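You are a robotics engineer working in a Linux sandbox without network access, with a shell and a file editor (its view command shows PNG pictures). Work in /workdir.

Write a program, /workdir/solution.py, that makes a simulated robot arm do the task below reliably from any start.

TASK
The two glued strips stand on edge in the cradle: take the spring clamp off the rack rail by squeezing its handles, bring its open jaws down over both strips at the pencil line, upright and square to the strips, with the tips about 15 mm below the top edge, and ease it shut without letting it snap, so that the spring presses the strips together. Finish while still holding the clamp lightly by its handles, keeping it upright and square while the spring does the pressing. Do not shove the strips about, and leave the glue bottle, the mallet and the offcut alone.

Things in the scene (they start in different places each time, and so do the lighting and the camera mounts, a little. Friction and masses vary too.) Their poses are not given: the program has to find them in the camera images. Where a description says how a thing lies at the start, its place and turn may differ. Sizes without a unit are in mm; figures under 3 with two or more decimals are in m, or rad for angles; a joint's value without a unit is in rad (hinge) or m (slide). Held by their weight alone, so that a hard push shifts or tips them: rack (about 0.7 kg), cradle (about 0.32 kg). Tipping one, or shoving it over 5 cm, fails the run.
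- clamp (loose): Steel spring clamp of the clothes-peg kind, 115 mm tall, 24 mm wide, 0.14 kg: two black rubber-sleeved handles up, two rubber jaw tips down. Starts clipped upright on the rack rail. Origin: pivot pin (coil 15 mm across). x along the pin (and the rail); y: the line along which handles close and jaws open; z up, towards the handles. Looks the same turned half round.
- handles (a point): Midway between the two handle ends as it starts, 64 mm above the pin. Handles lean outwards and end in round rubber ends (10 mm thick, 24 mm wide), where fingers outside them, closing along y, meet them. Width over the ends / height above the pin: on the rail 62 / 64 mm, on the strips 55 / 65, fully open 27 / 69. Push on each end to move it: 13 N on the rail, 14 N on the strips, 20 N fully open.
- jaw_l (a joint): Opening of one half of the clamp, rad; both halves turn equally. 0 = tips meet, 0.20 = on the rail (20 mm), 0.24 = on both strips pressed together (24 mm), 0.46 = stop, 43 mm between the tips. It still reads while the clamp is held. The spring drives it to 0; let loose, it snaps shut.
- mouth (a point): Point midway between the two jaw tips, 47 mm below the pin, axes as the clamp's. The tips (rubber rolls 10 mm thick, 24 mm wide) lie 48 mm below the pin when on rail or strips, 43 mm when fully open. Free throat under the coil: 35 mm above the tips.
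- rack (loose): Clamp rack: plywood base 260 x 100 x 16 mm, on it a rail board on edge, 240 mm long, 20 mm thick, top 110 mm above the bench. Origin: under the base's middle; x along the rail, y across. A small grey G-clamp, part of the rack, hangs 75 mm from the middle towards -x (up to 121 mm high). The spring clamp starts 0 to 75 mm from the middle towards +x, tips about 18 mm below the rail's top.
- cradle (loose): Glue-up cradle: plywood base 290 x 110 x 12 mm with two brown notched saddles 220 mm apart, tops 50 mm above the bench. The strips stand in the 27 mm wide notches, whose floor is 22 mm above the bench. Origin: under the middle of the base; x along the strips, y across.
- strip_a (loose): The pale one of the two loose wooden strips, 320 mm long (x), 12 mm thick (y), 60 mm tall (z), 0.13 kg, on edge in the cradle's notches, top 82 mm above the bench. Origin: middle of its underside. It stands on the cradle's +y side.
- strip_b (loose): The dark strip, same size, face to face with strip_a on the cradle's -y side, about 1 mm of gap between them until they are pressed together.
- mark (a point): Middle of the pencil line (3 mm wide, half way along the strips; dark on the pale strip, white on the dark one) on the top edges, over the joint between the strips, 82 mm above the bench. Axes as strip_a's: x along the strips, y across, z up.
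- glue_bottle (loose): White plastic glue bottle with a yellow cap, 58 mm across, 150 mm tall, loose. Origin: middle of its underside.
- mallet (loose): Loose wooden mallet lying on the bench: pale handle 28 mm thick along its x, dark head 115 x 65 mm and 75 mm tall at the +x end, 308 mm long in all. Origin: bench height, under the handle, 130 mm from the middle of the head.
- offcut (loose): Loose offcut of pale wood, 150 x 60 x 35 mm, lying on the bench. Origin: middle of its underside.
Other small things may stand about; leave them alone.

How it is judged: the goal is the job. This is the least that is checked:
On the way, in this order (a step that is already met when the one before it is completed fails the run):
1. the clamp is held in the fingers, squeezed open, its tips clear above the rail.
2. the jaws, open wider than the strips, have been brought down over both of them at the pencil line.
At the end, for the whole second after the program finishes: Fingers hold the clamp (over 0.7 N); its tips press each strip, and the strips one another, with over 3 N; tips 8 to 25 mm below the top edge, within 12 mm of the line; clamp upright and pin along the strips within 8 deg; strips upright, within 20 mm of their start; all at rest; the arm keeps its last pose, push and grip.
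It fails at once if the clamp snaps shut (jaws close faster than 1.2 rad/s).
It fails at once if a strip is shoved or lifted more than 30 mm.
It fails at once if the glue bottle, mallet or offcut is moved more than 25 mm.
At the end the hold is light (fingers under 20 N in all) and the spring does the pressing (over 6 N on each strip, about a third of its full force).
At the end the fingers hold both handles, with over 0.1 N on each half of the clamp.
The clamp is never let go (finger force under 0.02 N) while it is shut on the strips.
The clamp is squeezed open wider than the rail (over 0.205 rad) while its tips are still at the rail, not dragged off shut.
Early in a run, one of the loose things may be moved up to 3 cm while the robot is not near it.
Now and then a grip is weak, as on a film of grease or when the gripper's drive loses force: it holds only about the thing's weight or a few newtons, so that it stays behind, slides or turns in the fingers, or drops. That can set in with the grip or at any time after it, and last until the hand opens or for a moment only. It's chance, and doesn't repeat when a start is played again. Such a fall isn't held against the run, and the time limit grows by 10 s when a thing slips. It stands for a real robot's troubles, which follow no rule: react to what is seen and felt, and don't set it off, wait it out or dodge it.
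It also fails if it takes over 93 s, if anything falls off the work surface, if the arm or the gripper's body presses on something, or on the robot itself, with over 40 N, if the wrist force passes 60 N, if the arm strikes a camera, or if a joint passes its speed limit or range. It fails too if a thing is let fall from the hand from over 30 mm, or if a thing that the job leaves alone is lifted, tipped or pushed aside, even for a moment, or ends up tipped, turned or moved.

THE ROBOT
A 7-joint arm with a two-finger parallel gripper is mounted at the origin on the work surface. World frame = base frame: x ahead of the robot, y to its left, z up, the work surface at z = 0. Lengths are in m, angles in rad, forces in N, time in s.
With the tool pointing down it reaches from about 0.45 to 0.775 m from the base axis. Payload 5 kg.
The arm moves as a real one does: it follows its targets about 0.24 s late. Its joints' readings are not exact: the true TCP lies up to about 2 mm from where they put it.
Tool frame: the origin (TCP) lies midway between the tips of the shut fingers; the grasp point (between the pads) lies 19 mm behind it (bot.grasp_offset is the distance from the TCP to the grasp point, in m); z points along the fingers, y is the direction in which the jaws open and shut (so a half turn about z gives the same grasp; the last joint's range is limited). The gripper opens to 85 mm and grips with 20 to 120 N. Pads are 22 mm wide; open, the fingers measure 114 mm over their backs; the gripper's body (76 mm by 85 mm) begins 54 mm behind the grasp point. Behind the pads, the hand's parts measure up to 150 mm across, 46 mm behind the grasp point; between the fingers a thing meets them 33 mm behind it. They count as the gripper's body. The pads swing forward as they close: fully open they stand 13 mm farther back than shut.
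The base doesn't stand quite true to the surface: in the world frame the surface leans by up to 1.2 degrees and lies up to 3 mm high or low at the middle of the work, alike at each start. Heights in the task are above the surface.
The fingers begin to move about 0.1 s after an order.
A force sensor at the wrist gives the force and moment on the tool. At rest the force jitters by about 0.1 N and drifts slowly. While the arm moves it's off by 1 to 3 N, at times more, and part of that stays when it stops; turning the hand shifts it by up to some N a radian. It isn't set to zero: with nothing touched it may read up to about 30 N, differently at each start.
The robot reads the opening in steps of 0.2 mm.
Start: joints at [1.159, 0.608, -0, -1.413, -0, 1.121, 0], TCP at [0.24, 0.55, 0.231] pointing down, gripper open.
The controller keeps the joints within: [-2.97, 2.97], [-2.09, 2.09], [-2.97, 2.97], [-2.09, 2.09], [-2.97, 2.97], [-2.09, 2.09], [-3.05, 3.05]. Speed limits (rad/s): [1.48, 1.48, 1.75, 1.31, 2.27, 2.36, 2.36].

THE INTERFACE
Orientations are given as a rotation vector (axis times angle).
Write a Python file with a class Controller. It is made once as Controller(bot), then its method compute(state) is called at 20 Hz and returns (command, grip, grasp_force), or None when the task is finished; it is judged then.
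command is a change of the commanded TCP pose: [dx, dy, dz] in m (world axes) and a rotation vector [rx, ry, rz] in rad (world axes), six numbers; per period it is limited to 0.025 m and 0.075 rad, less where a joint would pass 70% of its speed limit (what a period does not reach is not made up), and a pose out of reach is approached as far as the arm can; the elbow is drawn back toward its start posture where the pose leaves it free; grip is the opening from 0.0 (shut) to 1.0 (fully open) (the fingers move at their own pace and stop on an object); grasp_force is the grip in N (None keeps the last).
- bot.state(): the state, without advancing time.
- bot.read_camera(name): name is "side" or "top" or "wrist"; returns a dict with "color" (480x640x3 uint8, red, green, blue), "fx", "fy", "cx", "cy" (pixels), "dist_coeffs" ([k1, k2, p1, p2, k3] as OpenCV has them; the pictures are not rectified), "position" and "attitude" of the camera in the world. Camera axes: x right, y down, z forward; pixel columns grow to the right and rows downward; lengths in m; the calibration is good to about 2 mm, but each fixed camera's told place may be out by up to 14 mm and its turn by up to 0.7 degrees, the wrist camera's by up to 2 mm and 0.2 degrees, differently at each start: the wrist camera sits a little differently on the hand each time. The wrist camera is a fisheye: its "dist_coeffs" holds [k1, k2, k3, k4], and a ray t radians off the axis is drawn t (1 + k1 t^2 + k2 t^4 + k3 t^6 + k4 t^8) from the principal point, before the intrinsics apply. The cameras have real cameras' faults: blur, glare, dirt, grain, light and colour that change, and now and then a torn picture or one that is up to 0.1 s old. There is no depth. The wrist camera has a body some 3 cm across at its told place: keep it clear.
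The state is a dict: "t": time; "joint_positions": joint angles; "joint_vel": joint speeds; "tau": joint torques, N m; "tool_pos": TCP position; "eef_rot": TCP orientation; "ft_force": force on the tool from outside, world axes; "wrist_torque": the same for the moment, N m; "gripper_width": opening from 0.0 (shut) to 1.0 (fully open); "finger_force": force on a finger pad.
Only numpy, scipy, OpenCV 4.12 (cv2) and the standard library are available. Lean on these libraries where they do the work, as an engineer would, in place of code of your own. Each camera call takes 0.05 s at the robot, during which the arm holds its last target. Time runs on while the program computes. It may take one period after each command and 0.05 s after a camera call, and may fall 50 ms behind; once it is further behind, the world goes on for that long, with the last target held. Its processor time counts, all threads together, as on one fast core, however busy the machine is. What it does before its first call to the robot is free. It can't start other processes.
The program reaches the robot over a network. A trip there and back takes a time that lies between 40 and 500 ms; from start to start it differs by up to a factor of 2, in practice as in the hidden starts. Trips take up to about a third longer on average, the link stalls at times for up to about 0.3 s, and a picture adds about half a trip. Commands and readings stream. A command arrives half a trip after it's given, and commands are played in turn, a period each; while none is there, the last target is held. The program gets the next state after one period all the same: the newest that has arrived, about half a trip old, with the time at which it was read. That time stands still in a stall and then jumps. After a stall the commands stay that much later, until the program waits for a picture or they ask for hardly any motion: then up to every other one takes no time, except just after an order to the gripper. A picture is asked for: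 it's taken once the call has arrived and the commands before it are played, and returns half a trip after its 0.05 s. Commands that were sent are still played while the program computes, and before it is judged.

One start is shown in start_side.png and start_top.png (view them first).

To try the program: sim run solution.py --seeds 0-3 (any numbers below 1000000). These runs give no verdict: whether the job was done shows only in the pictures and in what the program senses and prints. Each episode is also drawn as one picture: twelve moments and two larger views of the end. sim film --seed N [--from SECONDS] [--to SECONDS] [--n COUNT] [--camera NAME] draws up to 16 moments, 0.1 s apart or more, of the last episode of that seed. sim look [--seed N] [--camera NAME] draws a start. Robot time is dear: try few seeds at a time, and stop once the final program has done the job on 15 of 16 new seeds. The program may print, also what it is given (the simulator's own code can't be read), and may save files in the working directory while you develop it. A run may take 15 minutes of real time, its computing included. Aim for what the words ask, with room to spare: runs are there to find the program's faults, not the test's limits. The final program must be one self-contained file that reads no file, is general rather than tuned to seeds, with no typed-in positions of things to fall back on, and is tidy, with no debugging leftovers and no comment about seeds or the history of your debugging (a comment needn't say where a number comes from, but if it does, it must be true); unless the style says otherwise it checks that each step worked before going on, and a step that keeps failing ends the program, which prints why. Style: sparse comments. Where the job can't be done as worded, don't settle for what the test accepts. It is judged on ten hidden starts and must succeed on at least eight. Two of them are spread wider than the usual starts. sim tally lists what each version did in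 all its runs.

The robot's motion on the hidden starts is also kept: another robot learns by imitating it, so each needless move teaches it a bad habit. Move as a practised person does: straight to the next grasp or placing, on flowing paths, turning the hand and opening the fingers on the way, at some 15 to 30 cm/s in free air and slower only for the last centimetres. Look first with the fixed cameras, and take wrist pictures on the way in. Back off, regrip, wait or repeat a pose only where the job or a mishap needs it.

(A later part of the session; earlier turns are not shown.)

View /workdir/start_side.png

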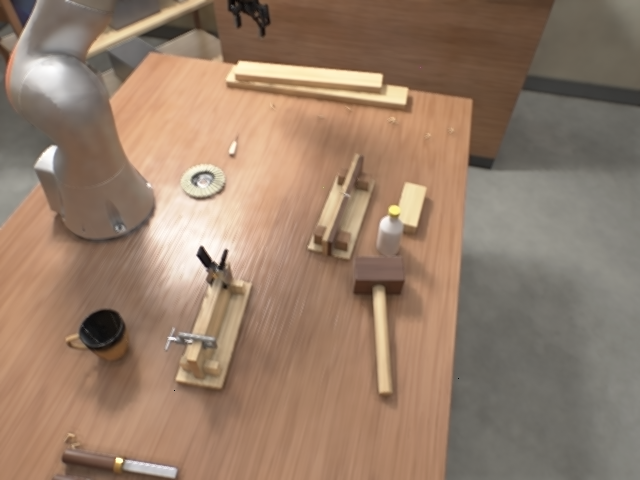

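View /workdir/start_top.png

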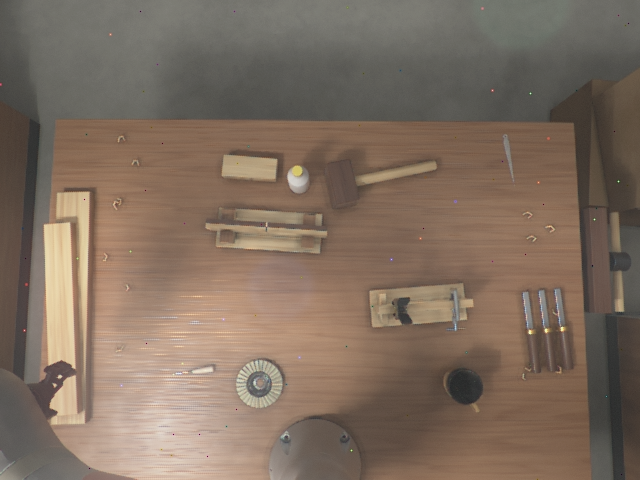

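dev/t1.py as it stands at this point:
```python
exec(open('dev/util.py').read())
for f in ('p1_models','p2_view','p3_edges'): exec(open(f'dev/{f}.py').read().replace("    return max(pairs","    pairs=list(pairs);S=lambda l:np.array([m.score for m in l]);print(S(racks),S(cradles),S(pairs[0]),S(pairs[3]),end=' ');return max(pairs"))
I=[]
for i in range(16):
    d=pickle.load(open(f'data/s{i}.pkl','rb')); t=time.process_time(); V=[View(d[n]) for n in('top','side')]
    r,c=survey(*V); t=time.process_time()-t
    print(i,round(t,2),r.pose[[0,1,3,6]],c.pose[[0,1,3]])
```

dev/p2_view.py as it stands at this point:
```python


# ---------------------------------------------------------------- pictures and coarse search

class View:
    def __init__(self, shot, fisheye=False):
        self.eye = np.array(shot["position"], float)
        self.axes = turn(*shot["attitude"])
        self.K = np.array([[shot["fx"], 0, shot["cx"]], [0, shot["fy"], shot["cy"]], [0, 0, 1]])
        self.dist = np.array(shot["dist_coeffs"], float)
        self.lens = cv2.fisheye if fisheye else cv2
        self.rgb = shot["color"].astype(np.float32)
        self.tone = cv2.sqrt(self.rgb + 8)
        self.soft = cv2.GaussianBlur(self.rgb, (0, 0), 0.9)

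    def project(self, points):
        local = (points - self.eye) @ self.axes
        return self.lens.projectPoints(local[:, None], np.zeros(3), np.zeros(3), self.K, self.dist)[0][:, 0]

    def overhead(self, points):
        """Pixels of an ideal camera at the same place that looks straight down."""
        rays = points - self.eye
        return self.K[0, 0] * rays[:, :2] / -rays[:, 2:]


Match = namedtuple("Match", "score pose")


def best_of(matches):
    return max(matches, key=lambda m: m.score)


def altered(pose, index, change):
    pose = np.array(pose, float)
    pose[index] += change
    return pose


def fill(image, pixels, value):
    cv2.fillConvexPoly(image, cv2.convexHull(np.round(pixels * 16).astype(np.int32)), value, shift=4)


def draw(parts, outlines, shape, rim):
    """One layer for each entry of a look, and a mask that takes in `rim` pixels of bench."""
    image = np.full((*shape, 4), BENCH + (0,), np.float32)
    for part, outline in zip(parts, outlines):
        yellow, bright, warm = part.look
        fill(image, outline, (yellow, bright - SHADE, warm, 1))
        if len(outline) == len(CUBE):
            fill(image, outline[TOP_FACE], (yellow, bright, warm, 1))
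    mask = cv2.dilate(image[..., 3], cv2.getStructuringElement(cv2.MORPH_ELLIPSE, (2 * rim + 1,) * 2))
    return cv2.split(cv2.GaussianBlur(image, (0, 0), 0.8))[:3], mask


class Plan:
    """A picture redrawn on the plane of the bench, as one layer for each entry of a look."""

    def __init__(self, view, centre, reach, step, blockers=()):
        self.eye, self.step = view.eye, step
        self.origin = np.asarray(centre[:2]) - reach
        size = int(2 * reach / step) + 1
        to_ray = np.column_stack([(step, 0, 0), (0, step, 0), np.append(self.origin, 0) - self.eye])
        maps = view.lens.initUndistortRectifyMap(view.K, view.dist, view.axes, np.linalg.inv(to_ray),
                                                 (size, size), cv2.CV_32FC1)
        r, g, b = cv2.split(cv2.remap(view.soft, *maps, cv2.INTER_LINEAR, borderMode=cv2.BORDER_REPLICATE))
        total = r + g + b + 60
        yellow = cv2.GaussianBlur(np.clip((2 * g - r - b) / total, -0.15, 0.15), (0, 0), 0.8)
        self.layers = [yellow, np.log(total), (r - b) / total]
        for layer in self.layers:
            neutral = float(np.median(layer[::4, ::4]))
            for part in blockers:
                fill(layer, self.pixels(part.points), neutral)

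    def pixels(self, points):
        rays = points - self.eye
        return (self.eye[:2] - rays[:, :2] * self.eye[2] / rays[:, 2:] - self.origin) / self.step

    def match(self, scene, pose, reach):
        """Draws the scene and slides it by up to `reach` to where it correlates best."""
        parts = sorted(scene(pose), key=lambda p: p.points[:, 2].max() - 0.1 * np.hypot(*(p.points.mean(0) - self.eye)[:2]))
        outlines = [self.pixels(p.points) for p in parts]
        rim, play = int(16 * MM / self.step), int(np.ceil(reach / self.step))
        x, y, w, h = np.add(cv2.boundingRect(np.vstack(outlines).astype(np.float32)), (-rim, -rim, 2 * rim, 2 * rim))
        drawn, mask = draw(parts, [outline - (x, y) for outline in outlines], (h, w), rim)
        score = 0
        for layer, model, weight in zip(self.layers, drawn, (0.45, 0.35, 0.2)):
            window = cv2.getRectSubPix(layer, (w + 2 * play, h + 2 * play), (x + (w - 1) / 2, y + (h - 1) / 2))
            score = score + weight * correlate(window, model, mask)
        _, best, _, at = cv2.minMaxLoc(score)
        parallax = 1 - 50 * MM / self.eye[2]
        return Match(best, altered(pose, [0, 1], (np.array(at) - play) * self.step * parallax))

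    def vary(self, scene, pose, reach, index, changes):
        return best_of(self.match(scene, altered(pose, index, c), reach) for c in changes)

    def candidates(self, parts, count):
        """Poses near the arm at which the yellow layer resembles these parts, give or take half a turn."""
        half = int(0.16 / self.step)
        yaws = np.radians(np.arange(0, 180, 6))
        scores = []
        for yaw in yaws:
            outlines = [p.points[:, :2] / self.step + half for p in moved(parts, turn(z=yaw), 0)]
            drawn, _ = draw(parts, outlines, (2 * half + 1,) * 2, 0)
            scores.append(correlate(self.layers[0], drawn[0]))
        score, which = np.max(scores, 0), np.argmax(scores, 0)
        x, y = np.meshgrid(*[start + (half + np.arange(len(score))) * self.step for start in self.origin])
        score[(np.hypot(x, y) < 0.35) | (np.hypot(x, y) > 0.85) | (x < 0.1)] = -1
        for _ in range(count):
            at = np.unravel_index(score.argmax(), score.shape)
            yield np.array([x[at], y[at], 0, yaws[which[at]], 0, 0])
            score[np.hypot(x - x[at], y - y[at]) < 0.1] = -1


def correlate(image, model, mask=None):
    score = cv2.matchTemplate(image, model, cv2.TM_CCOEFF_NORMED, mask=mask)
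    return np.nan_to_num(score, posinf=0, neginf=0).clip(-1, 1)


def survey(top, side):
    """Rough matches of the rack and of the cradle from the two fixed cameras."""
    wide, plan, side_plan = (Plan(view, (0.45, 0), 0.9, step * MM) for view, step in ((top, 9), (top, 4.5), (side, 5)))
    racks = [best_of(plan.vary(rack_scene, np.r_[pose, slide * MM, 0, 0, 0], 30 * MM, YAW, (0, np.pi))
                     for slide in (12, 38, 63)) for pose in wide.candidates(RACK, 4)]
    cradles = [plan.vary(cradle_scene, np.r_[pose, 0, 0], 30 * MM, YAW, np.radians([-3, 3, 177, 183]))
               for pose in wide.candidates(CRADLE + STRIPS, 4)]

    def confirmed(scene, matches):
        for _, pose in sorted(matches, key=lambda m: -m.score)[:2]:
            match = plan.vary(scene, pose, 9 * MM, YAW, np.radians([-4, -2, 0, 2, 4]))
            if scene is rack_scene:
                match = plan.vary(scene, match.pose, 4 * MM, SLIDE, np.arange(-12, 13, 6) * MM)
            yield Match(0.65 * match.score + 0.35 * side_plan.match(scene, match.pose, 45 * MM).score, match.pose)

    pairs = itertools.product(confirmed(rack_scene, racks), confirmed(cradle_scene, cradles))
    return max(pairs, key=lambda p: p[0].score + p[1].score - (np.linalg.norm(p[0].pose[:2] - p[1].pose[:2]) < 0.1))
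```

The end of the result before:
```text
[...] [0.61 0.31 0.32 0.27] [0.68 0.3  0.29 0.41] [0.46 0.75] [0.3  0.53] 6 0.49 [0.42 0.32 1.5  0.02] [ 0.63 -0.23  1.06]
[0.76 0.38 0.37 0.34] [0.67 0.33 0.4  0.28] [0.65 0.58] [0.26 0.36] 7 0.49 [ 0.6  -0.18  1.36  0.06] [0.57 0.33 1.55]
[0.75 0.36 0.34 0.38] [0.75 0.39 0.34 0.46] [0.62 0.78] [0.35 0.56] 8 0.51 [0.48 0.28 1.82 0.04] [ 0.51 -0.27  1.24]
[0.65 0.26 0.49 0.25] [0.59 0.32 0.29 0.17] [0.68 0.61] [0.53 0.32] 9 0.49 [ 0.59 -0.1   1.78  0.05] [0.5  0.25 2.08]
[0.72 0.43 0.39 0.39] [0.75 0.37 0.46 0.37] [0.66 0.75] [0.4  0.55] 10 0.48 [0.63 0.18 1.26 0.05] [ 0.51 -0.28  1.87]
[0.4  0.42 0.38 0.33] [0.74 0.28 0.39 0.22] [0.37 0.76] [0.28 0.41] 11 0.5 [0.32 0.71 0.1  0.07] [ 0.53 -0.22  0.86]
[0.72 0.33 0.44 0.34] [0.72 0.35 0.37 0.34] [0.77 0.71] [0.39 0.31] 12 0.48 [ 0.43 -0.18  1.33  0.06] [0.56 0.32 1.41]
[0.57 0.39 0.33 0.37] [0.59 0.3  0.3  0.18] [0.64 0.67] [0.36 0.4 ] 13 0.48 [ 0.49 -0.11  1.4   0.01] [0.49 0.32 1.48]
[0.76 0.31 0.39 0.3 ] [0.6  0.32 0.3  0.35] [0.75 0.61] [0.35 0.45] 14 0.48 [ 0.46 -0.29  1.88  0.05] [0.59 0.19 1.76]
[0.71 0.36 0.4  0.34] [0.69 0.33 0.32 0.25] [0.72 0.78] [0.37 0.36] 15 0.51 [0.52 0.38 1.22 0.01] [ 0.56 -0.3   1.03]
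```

```bash
cd /workdir; python3 - <<'E'
s=open('dev/p2_view.py').read()
s=s.replace("drawn, _ = draw(parts, outlines, (2 * half + 1,) * 2, 0)","drawn, mask = draw(parts, outlines, (2 * half + 1,) * 2, 2)").replace("correlate(self.layers[0], drawn[0])","correlate(self.layers[0], drawn[0], mask)").replace("int(0.16 / self.step)","int(0.175 / self.step)").replace("30 * MM, YAW","35 * MM, YAW")
open('dev/p2_view.py','w').write(s)
E
python3 dev/t1.py
```

```text
[0.7  0.42 0.4  0.23] [0.7  0.39 0.31 0.21] [0.58 0.77] [0.39 0.37] 0 0.75 [0.5  0.25 1.15 0.04] [ 0.53 -0.09  1.69]
[0.74 0.35 0.42 0.33] [0.7  0.33 0.32 0.27] [0.76 0.71] [0.38 0.34] 1 0.73 [ 0.58 -0.2   1.92  0.03] [0.59 0.31 1.45]
[0.69 0.36 0.36 0.33] [0.8  0.43 0.4  0.22] [0.69 0.8 ] [0.32 0.39] 2 0.77 [0.54 0.31 1.26 0.05] [ 0.59 -0.24  1.2 ]
[0.65 0.25 0.43 0.34] [0.64 0.31 0.34 0.21] [0.71 0.63] [0.39 0.33] 3 0.69 [ 0.53 -0.2   1.64  0.05] [0.47 0.27 1.73]
[0.72 0.4  0.41 0.31] [0.71 0.41 0.27 0.26] [0.51 0.75] [0.38 0.36] 4 0.71 [0.62 0.18 1.22 0.07] [ 0.49 -0.32  0.93]
[0.71 0.38 0.49 0.26] [0.6  0.25 0.19 0.27] [0.68 0.6 ] [0.41 0.29] 5 0.71 [ 0.55 -0.3   1.4   0.03] [0.63 0.27 1.17]
[0.61 0.31 0.11 0.32] [0.68 0.29 0.28 0.28] [0.46 0.75] [0.3  0.27] 6 0.72 [0.42 0.32 1.5  0.02] [ 0.63 -0.23  1.06]
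[0.76 0.37 0.19 0.28] [0.67 0.4  0.31 0.2 ] [0.65 0.58] [0.25 0.36] 7 0.71 [ 0.6  -0.18  1.36  0.06] [0.57 0.33 1.55]
[0.75 0.36 0.38 0.25] [0.75 0.39 0.3  0.42] [0.62 0.78] [0.36 0.35] 8 0.71 [0.48 0.28 1.82 0.04] [ 0.51 -0.27  1.24]
[0.65 0.25 0.3  0.26] [0.59 0.32 0.3  0.2 ] [0.68 0.61] [0.29 0.32] 9 0.71 [ 0.59 -0.1   1.78  0.05] [0.5  0.25 2.08]
[0.72 0.47 0.39 0.26] [0.75 0.37 0.34 0.34] [0.66 0.75] [0.4  0.34] 10 0.72 [0.63 0.18 1.26 0.05] [ 0.51 -0.28  1.87]
[0.4  0.66 0.37 0.34] [0.74 0.35 0.38 0.21] [0.63 0.76] [0.28 0.4 ] 11 0.72 [0.44 0.23 1.19 0.04] [ 0.53 -0.22  0.86]
[0.72 0.33 0.25 0.34] [0.72 0.37 0.27 0.34] [0.77 0.71] [0.41 0.37] 12 0.72 [ 0.43 -0.18  1.33  0.06] [0.56 0.32 1.41]
[0.57 0.39 0.15 0.22] [0.59 0.24 0.18 0.29] [0.64 0.67] [0.35 0.31] 13 0.7 [ 0.49 -0.11  1.4   0.01] [0.49 0.32 1.48]
[0.76 0.33 0.35 0.45] [0.6  0.23 0.33 0.19] [0.75 0.61] [0.39 0.38] 14 0.71 [ 0.46 -0.29  1.88  0.05] [0.59 0.19 1.76]
[0.71 0.35 0.37 0.4 ] [0.69 0.33 0.23 0.3 ] [0.72 0.78] [0.37 0.36] 15 0.72 [0.52 0.38 1.22 0.01] [ 0.56 -0.3   1.03]
```

```bash
cd /workdir; sed -i 's/0.65 \* match.score + 0.35 \*/0.75 * match.score + 0.25 */' dev/p2_view.py
cat > dev/p4_ctrl.py <<'E'


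# ---------------------------------------------------------------- the job

FLIP = np.diag([1.0, -1.0, -1.0])
PADS_SEEN_AT = np.array([-2.6, 0.5, -1.9]) * MM


class Controller:
    def __init__(self, bot):
        self.bot = bot
        self.steps = self.job()

    def compute(self, state):
        self.state = state
        return next(self.steps, None)

    def command(self, pos=None, axes=None):
        pos = self.pos if pos is None else pos
        axes = self.axes if axes is None else axes
        change = np.r_[pos - self.pos, Rot.from_matrix(axes @ self.axes.T).as_rotvec()]
        self.pos, self.axes = pos, axes
        return change, self.width / STROKE, self.force

    def hold(self, n):
        for _ in range(n):
            yield self.command()

    def move(self, via, axes, speed=0.28, braking=0.6, width=None):
        path = BPoly(np.array([self.pos, *via])[:, None], [0, 1])(np.linspace(0, 1, 200))
        lengths = np.linalg.norm(np.diff(path, axis=0), axis=1) + 1e-9
        done = np.cumsum(lengths) - lengths / 2
        pace = np.minimum(speed, np.sqrt(2 * np.minimum(0.8 * done, braking * (lengths.sum() - done))))
        times = np.r_[0, np.cumsum(lengths / pace)]
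        start, swing = self.axes, Rot.from_matrix(axes @ self.axes.T).as_rotvec()
        widths = (self.width, self.width if width is None else width)
        periods = int(np.ceil(max(times[-1], np.linalg.norm(swing) / 0.6) / 0.05))
        for share in np.arange(1, periods + 1) / periods:
            eased = share * share * (3 - 2 * share)
            self.width = np.interp(share, (0, 1), widths)
            yield self.command(np.array([np.interp(share * times[-1], times, c) for c in path.T]), turn(*swing * eased) @ start)

    def ramp(self, width, rate):
        while abs(width - self.width) > 1e-6:
            before = pad_setback(self.width)
            self.width += np.clip(width - self.width, -rate * 0.05, rate * 0.05)
            yield self.command(self.pos + self.axes[:, 2] * (pad_setback(self.width) - before))

    def shot(self, name):
        return self.bot.read_camera(name)

    def job(self):
        self.pos, self.axes = np.array(self.state["tool_pos"]), turn(*self.state["eef_rot"])
        self.width, self.force = STROKE, 50
        rack, cradle = (m.pose for m in survey(View(self.shot("top")), View(self.shot("side"))))
        yield from self.move([on_fixture(handles_on_rack(rack) + 0.04 * UP, rack)], turn(z=rack[3]) @ FLIP)
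        yield from self.hold(7)
        v = View(self.shot("wrist"), True); st = self.bot.state(); R, P = turn(*st["eef_rot"]), st["tool_pos"]
        hand = moved(hand_parts(STROKE), R, P)
        mount = fit_edges(v, lambda p: moved(pad_parts(STROKE), R, P + R @ p), PADS_SEEN_AT, [.001] * 3, hand).pose
        v.eye -= R @ mount
        hand += moved(pad_parts(STROKE), R, P)
        m = Plan(v, rack, .4, .003, hand).vary(rack_scene, rack, .06, YAW, np.radians([-3, 0, 3]))
        f = fit_edges(v, rack_scene, m.pose, [.01, .01, .005, .05, .02, .02, .01, .001, .001, .01], hand)
        rack = f.pose; print(mount, m.score, rack * 1000, f.support.values())
        axes = turn(*rack[4:6]) @ turn(z=rack[3]) @ FLIP
        goal = on_fixture(handles_on_rack(rack) - UP * (0.016 + pad_setback(0.068)), rack)
        yield from self.move([goal + .04 * UP, goal], axes, .15, .3, 0.068)
        yield from self.hold(3)
        yield from self.ramp(0.056, 0.02)
        yield from self.ramp(0.024, 0.04)
        yield from self.hold(10)
        goal = on_fixture(UP * (STRIP_TOP + 0.03 + 0.112 - 0.016), cradle)
        yield from self.move([self.pos + .1 * UP, self.pos + .1 * UP, goal + .09 * UP, goal + .09 * UP, goal], turn(*rack[4:6]) @ turn(z=cradle[3]) @ FLIP)
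        yield from self.hold(7)
        v = View(self.shot("wrist"), True); st = self.bot.state(); R, P = turn(*st["eef_rot"]), st["tool_pos"]
        v.eye -= R @ mount
        w = st["gripper_width"] * STROKE
        hand = moved(hand_parts(w) + pad_parts(w) + moved(clamp_parts(jaw_angle(w)), FLIP, (0, 0, -.016)), R, P)
        m = Plan(v, cradle, .4, .003, hand).vary(cradle_scene, cradle, .06, YAW, np.radians([-3, 0, 3]))
        f = fit_edges(v, cradle_scene, altered(m.pose, [2, 4, 5], rack[[2, 4, 5]]), [.01, .01, .005, .05, .007, .007, .002, .0007], hand)
        cradle = f.pose; print(m.score, cradle * 1000, f.support.values())
        goal = on_fixture(UP * (STRIP_TOP - 0.015 + 0.112 - 0.016) + (*cradle[6:8], 0), cradle)
        yield from self.move([goal + .04 * UP, goal + .03 * UP, goal], turn(*cradle[4:6]) @ turn(z=cradle[3]) @ FLIP, .1, .2)
        yield from self.hold(3)
        yield from self.ramp(0.048, 0.03)
        while self.state["finger_force"] > 5 and self.width < .062:
            yield from self.ramp(self.width + .00015, 0.03)
        yield from self.hold(20)
        self.shot("wrist")
E
cat > dev/wrap.py <<'E'


import pickle as _pk
np.set_printoptions(suppress=True, precision=2, linewidth=200, legacy='1.25')
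class _Bot:
    def __init__(s, bot): s.b=bot; s.shots=[]; s.grasp_offset=bot.grasp_offset
    def state(s): return s.b.state()
    def read_camera(s, n):
        r=s.b.read_camera(n); s.shots.append((n,r,s.b.state())); return r
_Base=Controller
class Controller(_Base):
    def __init__(s, bot): s._b=_Bot(bot); s._log=[]; super().__init__(s._b)
    def compute(s, st):
        c=None
        try:
            c=super().compute(st); s._log.append((st,s.pos.copy(),s.axes.copy(),s.width))
            return c
        finally:
            if c is None or len(s._log)%40==0: _pk.dump(dict(log=s._log,shots=s._b.shots),open('/workdir/data/run.pkl','wb'))
E
cat > dev/go.sh <<'E'
cd /workdir
cat dev/p1_models.py dev/p2_view.py dev/p3_edges.py dev/p4_ctrl.py dev/wrap.py $EXTRA > dev/devsol.py
for s in "$@"; do sim run dev/devsol.py --seeds $s; mv data/run.pkl data/run$s.pkl; done
E
cat > dev/log.py <<'E'
import sys,pickle,numpy as np
np.set_printoptions(suppress=True,precision=1,linewidth=200,floatmode='fixed',sign=' ')
d=pickle.load(open(f'/workdir/data/run{sys.argv[1]}.pkl','rb')); a,b,k=float(sys.argv[2]),float(sys.argv[3]),int(sys.argv[4])
f0=d['log'][0][0]['ft_force']
for st,p,R,w in d['log'][::k]:
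    if a<=st['t']<=b: print(f"{st['t']:.2f} cmd {w*1000:.2f} w {st['gripper_width']*85:.1f} ff {st['finger_force']:.2f} z {st['tool_pos'][2]*1000:.1f}",R.T@(p-st['tool_pos'])*1000,R.T@(st['ft_force']-f0),R.T@st['wrist_torque']*100)
E
bash dev/go.sh 2; python3 dev/log.py 2 3.5 30 2
```

```text
seed 2: ran (17.77 s, 1.02 s of it while the program computed)
  peaks (forces smoothed over 0.04 s; joint_speed as a share of its limit): {'wrist_N': 4.09, 'joint_speed': 0.31}
  printed:
    [-0. -0. -0.] 0.7232540845870972 [ 533.99  306.42   -6.45 1241.46  -11.98  -20.46   49.11    0.48    0.26   -1.22] dict_values([1.0, 1.0, 0.0, 0.7701149425287356])
    0.5973308682441711 [ 583.05 -242.55   -3.85 1198.82  -13.33  -23.12   -0.34    0.33] dict_values([1.0, 0.0, 1.0, 0.9090909090909091, 1.0])
seed 2 drawn, picture: /workdir/pics/film_20_2.png
1 run
3.94 cmd 82.88 w 85.0 ff 0.00 z 244.0 [-0.9 -1.1  4.4] [ 0.1  0.0 -0.3] [ 10.8   2.2   2.4]
4.04 cmd 80.75 w 85.0 ff 0.00 z 244.0 [-2.7 -4.0 16.2] [-0.1  0.0 -0.2] [ 10.6   2.4   2.4]
4.14 cmd 78.62 w 85.0 ff 0.00 z 244.0 [-4.3 -6.5 30.8] [-0.1 -0.0 -0.3] [ 10.9   1.9   2.5]
4.24 cmd 76.50 w 83.5 ff 0.00 z 243.6 [-5.2 -8.0 43.9] [ 0.2  0.2 -0.8] [ 9.8  3.0  2.5]
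4.34 cmd 74.38 w 81.3 ff 0.00 z 240.4 [-5.1 -8.2 51.4] [ 0.4  0.8 -1.2] [ 9.2  3.6  2.3]
4.44 cmd 72.25 w 79.2 ff 0.00 z 232.5 [-4.1 -7.0 51.4] [ 0.2  0.3 -0.8] [ 10.2   2.4   2.4]
4.54 cmd 70.12 w 77.1 ff 0.00 z 221.2 [-2.8 -5.1 45.0] [-0.2 -0.5 -0.5] [ 11.3   2.4   2.0]
4.64 cmd 68.00 w 74.9 ff 0.00 z 208.9 [-1.7 -3.3 34.6] [-0.3  0.4 -0.4] [ 12.7   2.6   2.7]
4.74 cmd 68.00 w 72.9 ff 0.00 z 197.6 [-0.9 -1.9 23.3] [-0.1  0.6 -0.0] [ 13.0   2.3   2.3]
4.84 cmd 67.00 w 70.8 ff 0.00 z 188.3 [-0.4 -1.0 13.8] [ 0.8 -0.0  0.5] [ 13.3   2.7   3.1]
4.94 cmd 65.00 w 68.7 ff 0.00 z 181.6 [-0.2 -0.4  6.6] [-0.2  0.2  0.7] [ 13.4   3.1   2.7]
5.04 cmd 63.00 w 68.1 ff 0.00 z 177.6 [-0.1 -0.2  2.0] [-0.3 -0.5  0.6] [ 13.9   2.8   2.5]
5.14 cmd 61.00 w 67.6 ff 0.00 z 175.7 [-0.0 -0.1 -0.4] [-0.4  0.1  0.2] [ 13.3   3.5   3.3]
5.24 cmd 59.00 w 65.6 ff 0.00 z 175.0 [-0.0 -0.0 -1.5] [-0.1  0.0  0.1] [ 12.9   2.9   2.7]
5.34 cmd 57.00 w 63.7 ff 0.32 z 175.0 [ 0.0  0.0 -1.9] [-0.4 -1.0 -0.9] [ 30.6   1.4   3.2]
5.44 cmd 54.00 w 61.7 ff 4.08 z 175.4 [-0.0  0.1 -2.2] [-0.4 -1.6 -4.4] [44.1 -1.1  2.6]
5.54 cmd 50.00 w 59.8 ff 12.80 z 175.8 [-0.1  0.1 -2.5] [ 0.0 -1.0  0.2] [ 38.6   4.6   2.6]
5.64 cmd 46.00 w 57.9 ff 13.51 z 176.1 [ 0.0  0.0 -2.9] [ 0.2  0.0  1.3] [ 12.3   3.8   2.8]
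5.74 cmd 42.00 w 55.7 ff 14.01 z 176.6 [ 0.0  0.0 -3.1] [-0.1  0.3  1.2] [ 12.8   3.9   2.7]
5.84 cmd 38.00 w 51.8 ff 14.85 z 177.2 [ 0.0  0.0 -3.0] [-0.1  0.1  1.1] [ 12.6   3.9   2.8]
5.94 cmd 34.00 w 47.8 ff 15.67 z 177.8 [ 0.0  0.0 -2.8] [-0.0 -0.1  1.3] [ 13.0   3.7   2.4]
6.04 cmd 30.00 w 43.9 ff 16.49 z 178.5 [ 0.0  0.0 -2.5] [ 0.3 -0.1  1.4] [ 13.6   3.7   2.1]
6.14 cmd 26.00 w 39.9 ff 17.30 z 179.1 [ 0.0  0.0 -2.2] [ 0.1  0.0  1.5] [ 13.5   4.1   2.1]
6.24 cmd 24.00 w 35.8 ff 18.12 z 179.7 [ 0.0  0.0 -1.7] [-0.0  0.3  1.5] [ 13.4   4.1   1.9]
6.34 cmd 24.00 w 31.8 ff 18.93 z 180.2 [ 0.0  0.0 -1.2] [ 0.0  0.4  1.7] [ 13.3   3.3   3.1]
6.44 cmd 24.00 w 27.9 ff 19.75 z 180.6 [ 0.0  0.0 -0.8] [ 0.0  0.3  1.5] [ 13.0   3.6   2.9]
6.54 cmd 24.00 w 24.5 ff 27.30 z 180.9 [ 0.0  0.0 -0.5] [-0.2  0.2  1.5] [ 14.3   3.0   2.8]
6.64 cmd 24.00 w 24.5 ff 27.57 z 181.2 [ 0.0  0.0 -0.2] [-0.2 -0.1  1.5] [ 14.1   2.8   2.9]
6.74 cmd 24.00 w 24.5 ff 27.57 z 181.3 [ 0.0  0.1 -2.3] [-0.1  0.1  1.6] [ 14.2   2.7   2.7]
6.84 cmd 24.00 w 24.5 ff 27.57 z 181.3 [ -0.1   0.3 -12.0] [-0.1  0.1  1.6] [ 14.3   3.5   2.9]
6.94 cmd 24.00 w 24.5 ff 27.57 z 181.3 [ -1.6   1.3 -29.4] [-0.1  0.1  1.5] [ 14.1   2.8   2.9]
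7.04 cmd 24.00 w 24.5 ff 27.57 z 181.4 [-11.2   6.0 -51.9] [-0.0  0.0  2.0] [ 13.9   2.9   2.8]
7.14 cmd 24.00 w 24.5 ff 27.57 z 183.4 [-31.8  15.2 -65.6] [ 0.4  0.8  2.2] [ 14.0   2.3   2.1]
7.24 cmd 24.00 w 24.5 ff 27.57 z 190.1 [-55.5  25.5 -68.0] [-0.1  0.2  2.5] [ 14.5   4.2   3.0]
7.34 cmd 24.00 w 24.5 ff 27.57 z 202.8 [-78.8  35.5 -61.3] [ 1.0 -1.6  2.7] [ 17.2   9.8   2.6]
7.44 cmd 24.00 w 24.5 ff 27.58 z 220.1 [-97.2  43.1 -48.4] [ 0.9 -0.5  1.1] [ 19.6  14.6   2.6]
7.54 cmd 24.00 w 24.5 ff 27.58 z 236.5 [-108.4   47.5  -35.4] [ 1.5 -0.7  0.4] [ 17.1  10.8   2.7]
7.64 cmd 24.00 w 24.5 ff 27.58 z 249.2 [-114.2   49.7  -25.4] [ 0.4  0.3  0.2] [ 15.8   6.8   2.3]
7.74 cmd 24.00 w 24.5 ff 27.58 z 258.4 [-117.0   50.9  -18.5] [ 0.0  0.1  1.6] [ 14.6   5.1   2.8]
7.84 cmd 24.00 w 24.5 ff 27.58 z 265.1 [-118.3   51.5  -13.7] [-2.0 -0.6  2.0] [ 14.3   3.6   2.6]
7.94 cmd 24.00 w 24.5 ff 27.58 z 269.9 [-118.9   51.9  -10.3] [-0.4 -0.9  1.2] [ 14.0   3.6   3.0]
8.04 cmd 24.00 w 24.5 ff 27.57 z 273.6 [-119.2   52.2   -7.8] [ 0.8 -0.8  0.9] [ 13.7   3.0   1.8]
8.14 cmd 24.00 w 24.5 ff 27.57 z 276.5 [-119.3   52.5   -5.8] [-0.1  0.0  0.6] [ 14.1   2.5   2.5]
8.24 cmd 24.00 w 24.5 ff 27.57 z 278.8 [-119.3   52.8   -4.1] [ 0.5 -0.1  1.6] [ 14.3   3.0   2.3]
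8.34 cmd 24.00 w 24.5 ff 27.57 z 280.6 [-119.3   53.0   -2.6] [ 0.2 -0.2  0.8] [ 13.5   2.9   2.4]
8.44 cmd 24.00 w 24.5 ff 27.57 z 282.1 [-119.3   53.2   -1.1] [-0.7  1.3  1.6] [ 13.8   2.0   2.4]
8.54 cmd 24.00 w 24.5 ff 27.57 z 283.2 [-119.3   53.5    0.4] [ 0.7  1.0  1.8] [ 14.6   2.2   3.4]
8.64 cmd 24.00 w 24.5 ff 27.57 z 284.0 [-119.2   53.7    2.2] [-0.2  1.6  1.6] [ 13.0   2.4   2.1]
8.74 cmd 24.00 w 24.5 ff 27.57 z 284.5 [-119.1   53.8    4.2] [ 0.5  1.3  2.3] [ 13.9   2.0   2.9]
8.84 cmd 24.00 w 24.5 ff 27.57 z 284.6 [-119.0   53.9    6.8] [-1.0 -0.7  0.7] [ 13.9   2.4   2.4]
8.94 cmd 24.00 w 24.5 ff 27.57 z 284.5 [-118.7   53.9   10.5] [-0.1 -0.6  1.6] [ 14.3   2.4   2.4]
9.04 cmd 24.00 w 24.5 ff 27.57 z 283.9 [-118.0   53.6   16.4] [-0.3 -0.1  0.8] [ 13.6   2.1   1.9]
9.14 cmd 24.00 w 24.5 ff 27.57 z 282.7 [-114.7   51.9   27.3] [-0.8  1.2  1.7] [ 14.4   2.2   3.4]
9.24 cmd 24.00 w 24.5 ff 27.57 z 280.7 [-100.7   45.1   43.1] [ 0.8  0.3  1.8] [ 14.2   1.9   2.7]
9.34 cmd 24.00 w 24.5 ff 27.57 z 277.6 [-78.1  34.3  55.6] [ 0.8  0.5 -0.0] [ 13.8   1.8   3.0]
9.44 cmd 24.00 w 24.5 ff 27.58 z 272.2 [-53.9  22.7  60.2] [ 0.2  1.4  0.2] [12.6 -0.4  3.3]
9.54 cmd 24.00 w 24.5 ff 27.57 z 262.7 [-31.9  12.6  55.1] [-1.5  1.6  1.4] [ 9.2 -6.9  2.9]
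9.64 cmd 24.00 w 24.5 ff 27.57 z 249.0 [-16.0   5.8  41.2] [-2.7  2.2  1.5] [ 8.7 -8.8  1.9]
9.74 cmd 24.00 w 24.5 ff 27.57 z 234.5 [-7.2  2.4 26.6] [-1.2  1.3  2.5] [11.0 -4.3  2.9]
9.84 cmd 24.00 w 24.5 ff 27.57 z 222.5 [-3.1  0.9 14.5] [-0.7  0.4  2.5] [12.6 -1.0  2.6]
9.94 cmd 24.00 w 24.5 ff 27.57 z 214.7 [-1.7 -0.4  7.5] [-0.8  0.1  2.6] [ 13.3   0.4   2.2]
10.45 cmd 24.00 w 24.5 ff 27.57 z 208.0 [-2.8 -5.2  6.3] [-0.2  0.2  1.6] [ 14.0   2.8   3.0]
10.55 cmd 24.00 w 24.5 ff 27.57 z 208.0 [-4.4 -8.4 14.9] [-0.2  0.1  1.6] [ 14.2   2.2   3.3]
10.65 cmd 24.00 w 24.5 ff 27.57 z 207.9 [-5.0 -9.7 24.2] [ 0.0  0.5  1.4] [ 12.9   2.6   2.9]
10.75 cmd 24.00 w 24.5 ff 27.57 z 206.7 [-4.6 -9.1 31.5] [ 0.2  0.6  1.1] [ 13.5   3.8   3.2]
10.85 cmd 24.00 w 24.5 ff 27.57 z 203.2 [-3.3 -7.0 34.7] [-0.6  0.1  0.6] [ 13.3   2.0   3.2]
10.95 cmd 24.00 w 24.5 ff 27.57 z 197.0 [-1.9 -4.6 33.4] [-0.4  0.3  0.8] [ 15.4   1.7   2.9]
11.05 cmd 24.00 w 24.5 ff 27.57 z 189.1 [-0.9 -2.7 28.7] [ 0.3 -0.3  0.5] [ 15.5   1.0   2.1]
11.15 cmd 24.00 w 24.5 ff 27.57 z 181.1 [-0.4 -1.5 22.0] [ 0.3 -0.4  1.6] [ 15.3   1.9   2.5]
11.25 cmd 24.00 w 24.5 ff 27.57 z 173.9 [-0.1 -0.8 14.8] [-0.4 -0.4  1.6] [ 13.4   1.9   3.4]
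11.35 cmd 25.50 w 24.5 ff 27.57 z 168.0 [-0.0 -0.4  9.0] [-0.4 -0.4  2.2] [ 14.9   2.5   2.9]
11.45 cmd 28.50 w 24.5 ff 27.57 z 163.8 [-0.0 -0.1  5.0] [-0.2 -0.0  1.4] [ 14.7   2.8   2.9]
11.55 cmd 31.50 w 24.5 ff 27.57 z 161.2 [ 0.0 -0.0  2.7] [-0.2  0.1  1.5] [ 14.2   1.8   3.0]
11.65 cmd 34.50 w 25.0 ff 20.51 z 160.0 [-0.0  0.0  1.7] [-0.2  0.1  1.7] [ 11.7   3.0   2.9]
11.75 cmd 37.50 w 27.6 ff 19.01 z 159.4 [-0.0  0.0  1.4] [ 0.0  0.2  1.2] [ 15.5   2.2   2.5]
11.85 cmd 40.50 w 30.6 ff 18.40 z 159.0 [-0.0  0.0  1.5] [-0.1  0.4  1.0] [ 14.9   2.8   2.4]
11.95 cmd 43.50 w 33.7 ff 17.80 z 158.7 [-0.0  0.0  1.6] [-0.1  0.2  0.8] [ 15.2   1.8   2.8]
12.05 cmd 46.50 w 36.5 ff 17.20 z 158.4 [ 0.0  0.0  1.7] [-0.1  0.4  1.0] [ 15.0   2.2   2.7]
12.15 cmd 48.15 w 39.6 ff 16.59 z 158.1 [ 0.0  0.0  1.7] [ 0.1  0.2  1.2] [ 15.1   2.5   2.8]
12.25 cmd 48.45 w 42.6 ff 15.99 z 157.7 [ 0.0  0.0  1.4] [-0.0  0.3  1.3] [ 15.7   2.8   2.6]
12.35 cmd 48.75 w 45.5 ff 15.38 z 157.3 [ 0.0  0.0  1.1] [-0.1  0.3  1.1] [ 15.3   2.6   2.7]
12.45 cmd 49.05 w 48.1 ff 15.08 z 156.9 [ 0.0  0.0  0.7] [-0.1  0.3  1.3] [ 14.6   2.5   2.7]
12.55 cmd 49.35 w 48.4 ff 15.02 z 156.6 [ 0.0  0.1  0.4] [-0.3  0.3  1.4] [ 14.9   2.6   2.8]
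12.65 cmd 49.65 w 48.7 ff 14.96 z 156.4 [ 0.0  0.0  0.3] [-0.3  0.2  1.3] [ 14.8   2.3   3.1]
12.75 cmd 49.95 w 49.0 ff 14.90 z 156.3 [-0.0  0.0  0.2] [-0.2  0.2  1.2] [ 14.4   2.0   3.3]
12.85 cmd 50.25 w 49.3 ff 14.84 z 156.2 [ 0.0  0.0  0.2] [-0.3  0.0  1.1] [ 14.6   2.8   2.9]
12.95 cmd 50.55 w 49.6 ff 14.77 z 156.1 [ 0.0  0.0  0.2] [-0.4  0.2  1.2] [ 14.3   2.0   2.8]
13.05 cmd 50.85 w 49.9 ff 14.71 z 156.1 [ 0.0  0.0  0.2] [-0.2  0.2  1.3] [ 14.1   2.5   3.3]
13.15 cmd 51.15 w 50.3 ff 14.65 z 156.0 [ 0.0  0.0  0.2] [-0.3  0.2  1.2] [ 13.9   2.3   3.1]
13.25 cmd 51.45 w 50.6 ff 14.59 z 156.0 [ 0.0  0.0  0.2] [-0.3 -0.0  1.1] [ 14.5   2.9   3.0]
13.35 cmd 51.75 w 50.9 ff 14.53 z 155.9 [ 0.0  0.0  0.2] [-0.4  0.1  1.3] [ 14.7   2.7   2.9]
13.45 cmd 52.05 w 51.2 ff 14.47 z 155.9 [-0.0  0.0  0.2] [-0.5 -0.0  1.2] [ 14.3   2.7   3.3]
13.55 cmd 52.35 w 51.5 ff 14.40 z 155.8 [-0.0  0.0  0.2] [-0.4  0.0  1.3] [ 14.4   2.1   2.9]
13.65 cmd 52.65 w 51.8 ff 14.34 z 155.8 [ 0.0  0.0  0.2] [-0.3  0.1  1.2] [ 14.9   2.9   2.6]
13.75 cmd 52.95 w 52.1 ff 14.28 z 155.7 [ 0.0  0.0  0.2] [-0.2  0.1  1.3] [ 14.3   2.9   2.8]
13.85 cmd 53.25 w 52.4 ff 14.22 z 155.6 [-0.0  0.0  0.2] [-0.4  0.2  1.3] [ 14.0   2.8   2.8]
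13.95 cmd 53.55 w 52.5 ff 14.13 z 155.6 [ 0.0  0.0  0.2] [-0.2  0.2  1.4] [ 11.7   2.5   3.1]
14.05 cmd 53.85 w 52.8 ff 13.96 z 155.5 [ 0.0  0.0  0.2] [-0.2  0.3  1.5] [ 14.1   2.3   2.5]
14.15 cmd 54.15 w 53.1 ff 13.88 z 155.5 [-0.0  0.0  0.2] [-0.1  0.3  1.5] [ 14.2   2.4   2.5]
14.25 cmd 54.45 w 53.5 ff 13.82 z 155.4 [-0.0  0.0  0.2] [-0.1  0.3  1.6] [ 14.4   2.6   2.7]
14.35 cmd 54.75 w 53.8 ff 13.32 z 155.3 [-0.0  0.1  0.2] [-0.1  0.2  1.9] [ 13.6   2.6   2.6]
14.45 cmd 55.05 w 54.1 ff 13.01 z 155.3 [-0.0  0.1  0.2] [-0.1  0.3  2.5] [ 13.8   2.8   2.9]
14.55 cmd 55.35 w 54.4 ff 12.31 z 155.2 [-0.0  0.1  0.2] [-0.1  0.2  3.0] [ 12.9   2.3   2.3]
14.65 cmd 55.65 w 54.7 ff 10.94 z 155.1 [-0.0  0.1  0.2] [ 0.0  0.4  3.3] [ 11.4   2.9   2.8]
14.75 cmd 55.95 w 55.0 ff 9.46 z 155.0 [-0.0  0.1  0.2] [ 0.0  0.5  3.8] [ 11.7   2.5   2.8]
14.85 cmd 56.25 w 55.3 ff 7.96 z 155.0 [-0.0  0.1  0.1] [-0.0  0.3  4.0] [ 11.9   2.2   2.4]
14.95 cmd 56.55 w 55.6 ff 6.43 z 154.9 [-0.0  0.1  0.1] [ 0.0  0.2  4.0] [ 14.0   2.2   2.3]
15.05 cmd 56.70 w 55.9 ff 4.89 z 154.8 [-0.0  0.1  0.1] [ 0.1  0.1  4.0] [ 14.3   1.9   1.8]
15.15 cmd 56.70 w 56.2 ff 3.38 z 154.8 [-0.0  0.1  0.0] [ 0.1 -0.1  4.0] [ 14.2   2.8   2.5]
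15.25 cmd 56.70 w 56.5 ff 1.92 z 154.7 [-0.0  0.1 -0.0] [ 0.0 -0.1  4.1] [ 14.9   2.6   2.9]
15.35 cmd 56.70 w 56.6 ff 1.03 z 154.7 [-0.0  0.1 -0.0] [ 0.1 -0.2  2.3] [ 15.2   2.2   2.5]
15.45 cmd 56.70 w 56.6 ff 1.06 z 154.7 [-0.0  0.1 -0.1] [ 0.1 -0.0  1.9] [ 17.2   2.6   2.4]
15.55 cmd 56.70 w 56.6 ff 1.07 z 154.6 [-0.0  0.1 -0.1] [ 0.1 -0.1  1.7] [ 17.2   2.5   1.9]
15.65 cmd 56.70 w 56.6 ff 1.08 z 154.6 [ 0.0  0.1 -0.1] [ 0.2 -0.1  1.7] [ 17.2   2.3   2.3]
15.75 cmd 56.70 w 56.6 ff 1.08 z 154.6 [ 0.0  0.1 -0.1] [ 0.1 -0.2  1.6] [ 18.0   2.3   2.8]
15.85 cmd 56.70 w 56.6 ff 1.08 z 154.6 [ 0.0  0.1 -0.1] [ 0.1 -0.2  1.5] [ 17.8   2.1   2.0]
15.95 cmd 56.70 w 56.6 ff 1.09 z 154.6 [-0.0  0.1 -0.1] [ 0.1 -0.2  1.5] [ 17.4   1.9   2.0]
16.05 cmd 56.70 w 56.6 ff 1.09 z 154.6 [-0.0  0.1 -0.1] [ 0.1 -0.2  1.5] [ 17.8   2.6   2.3]
```

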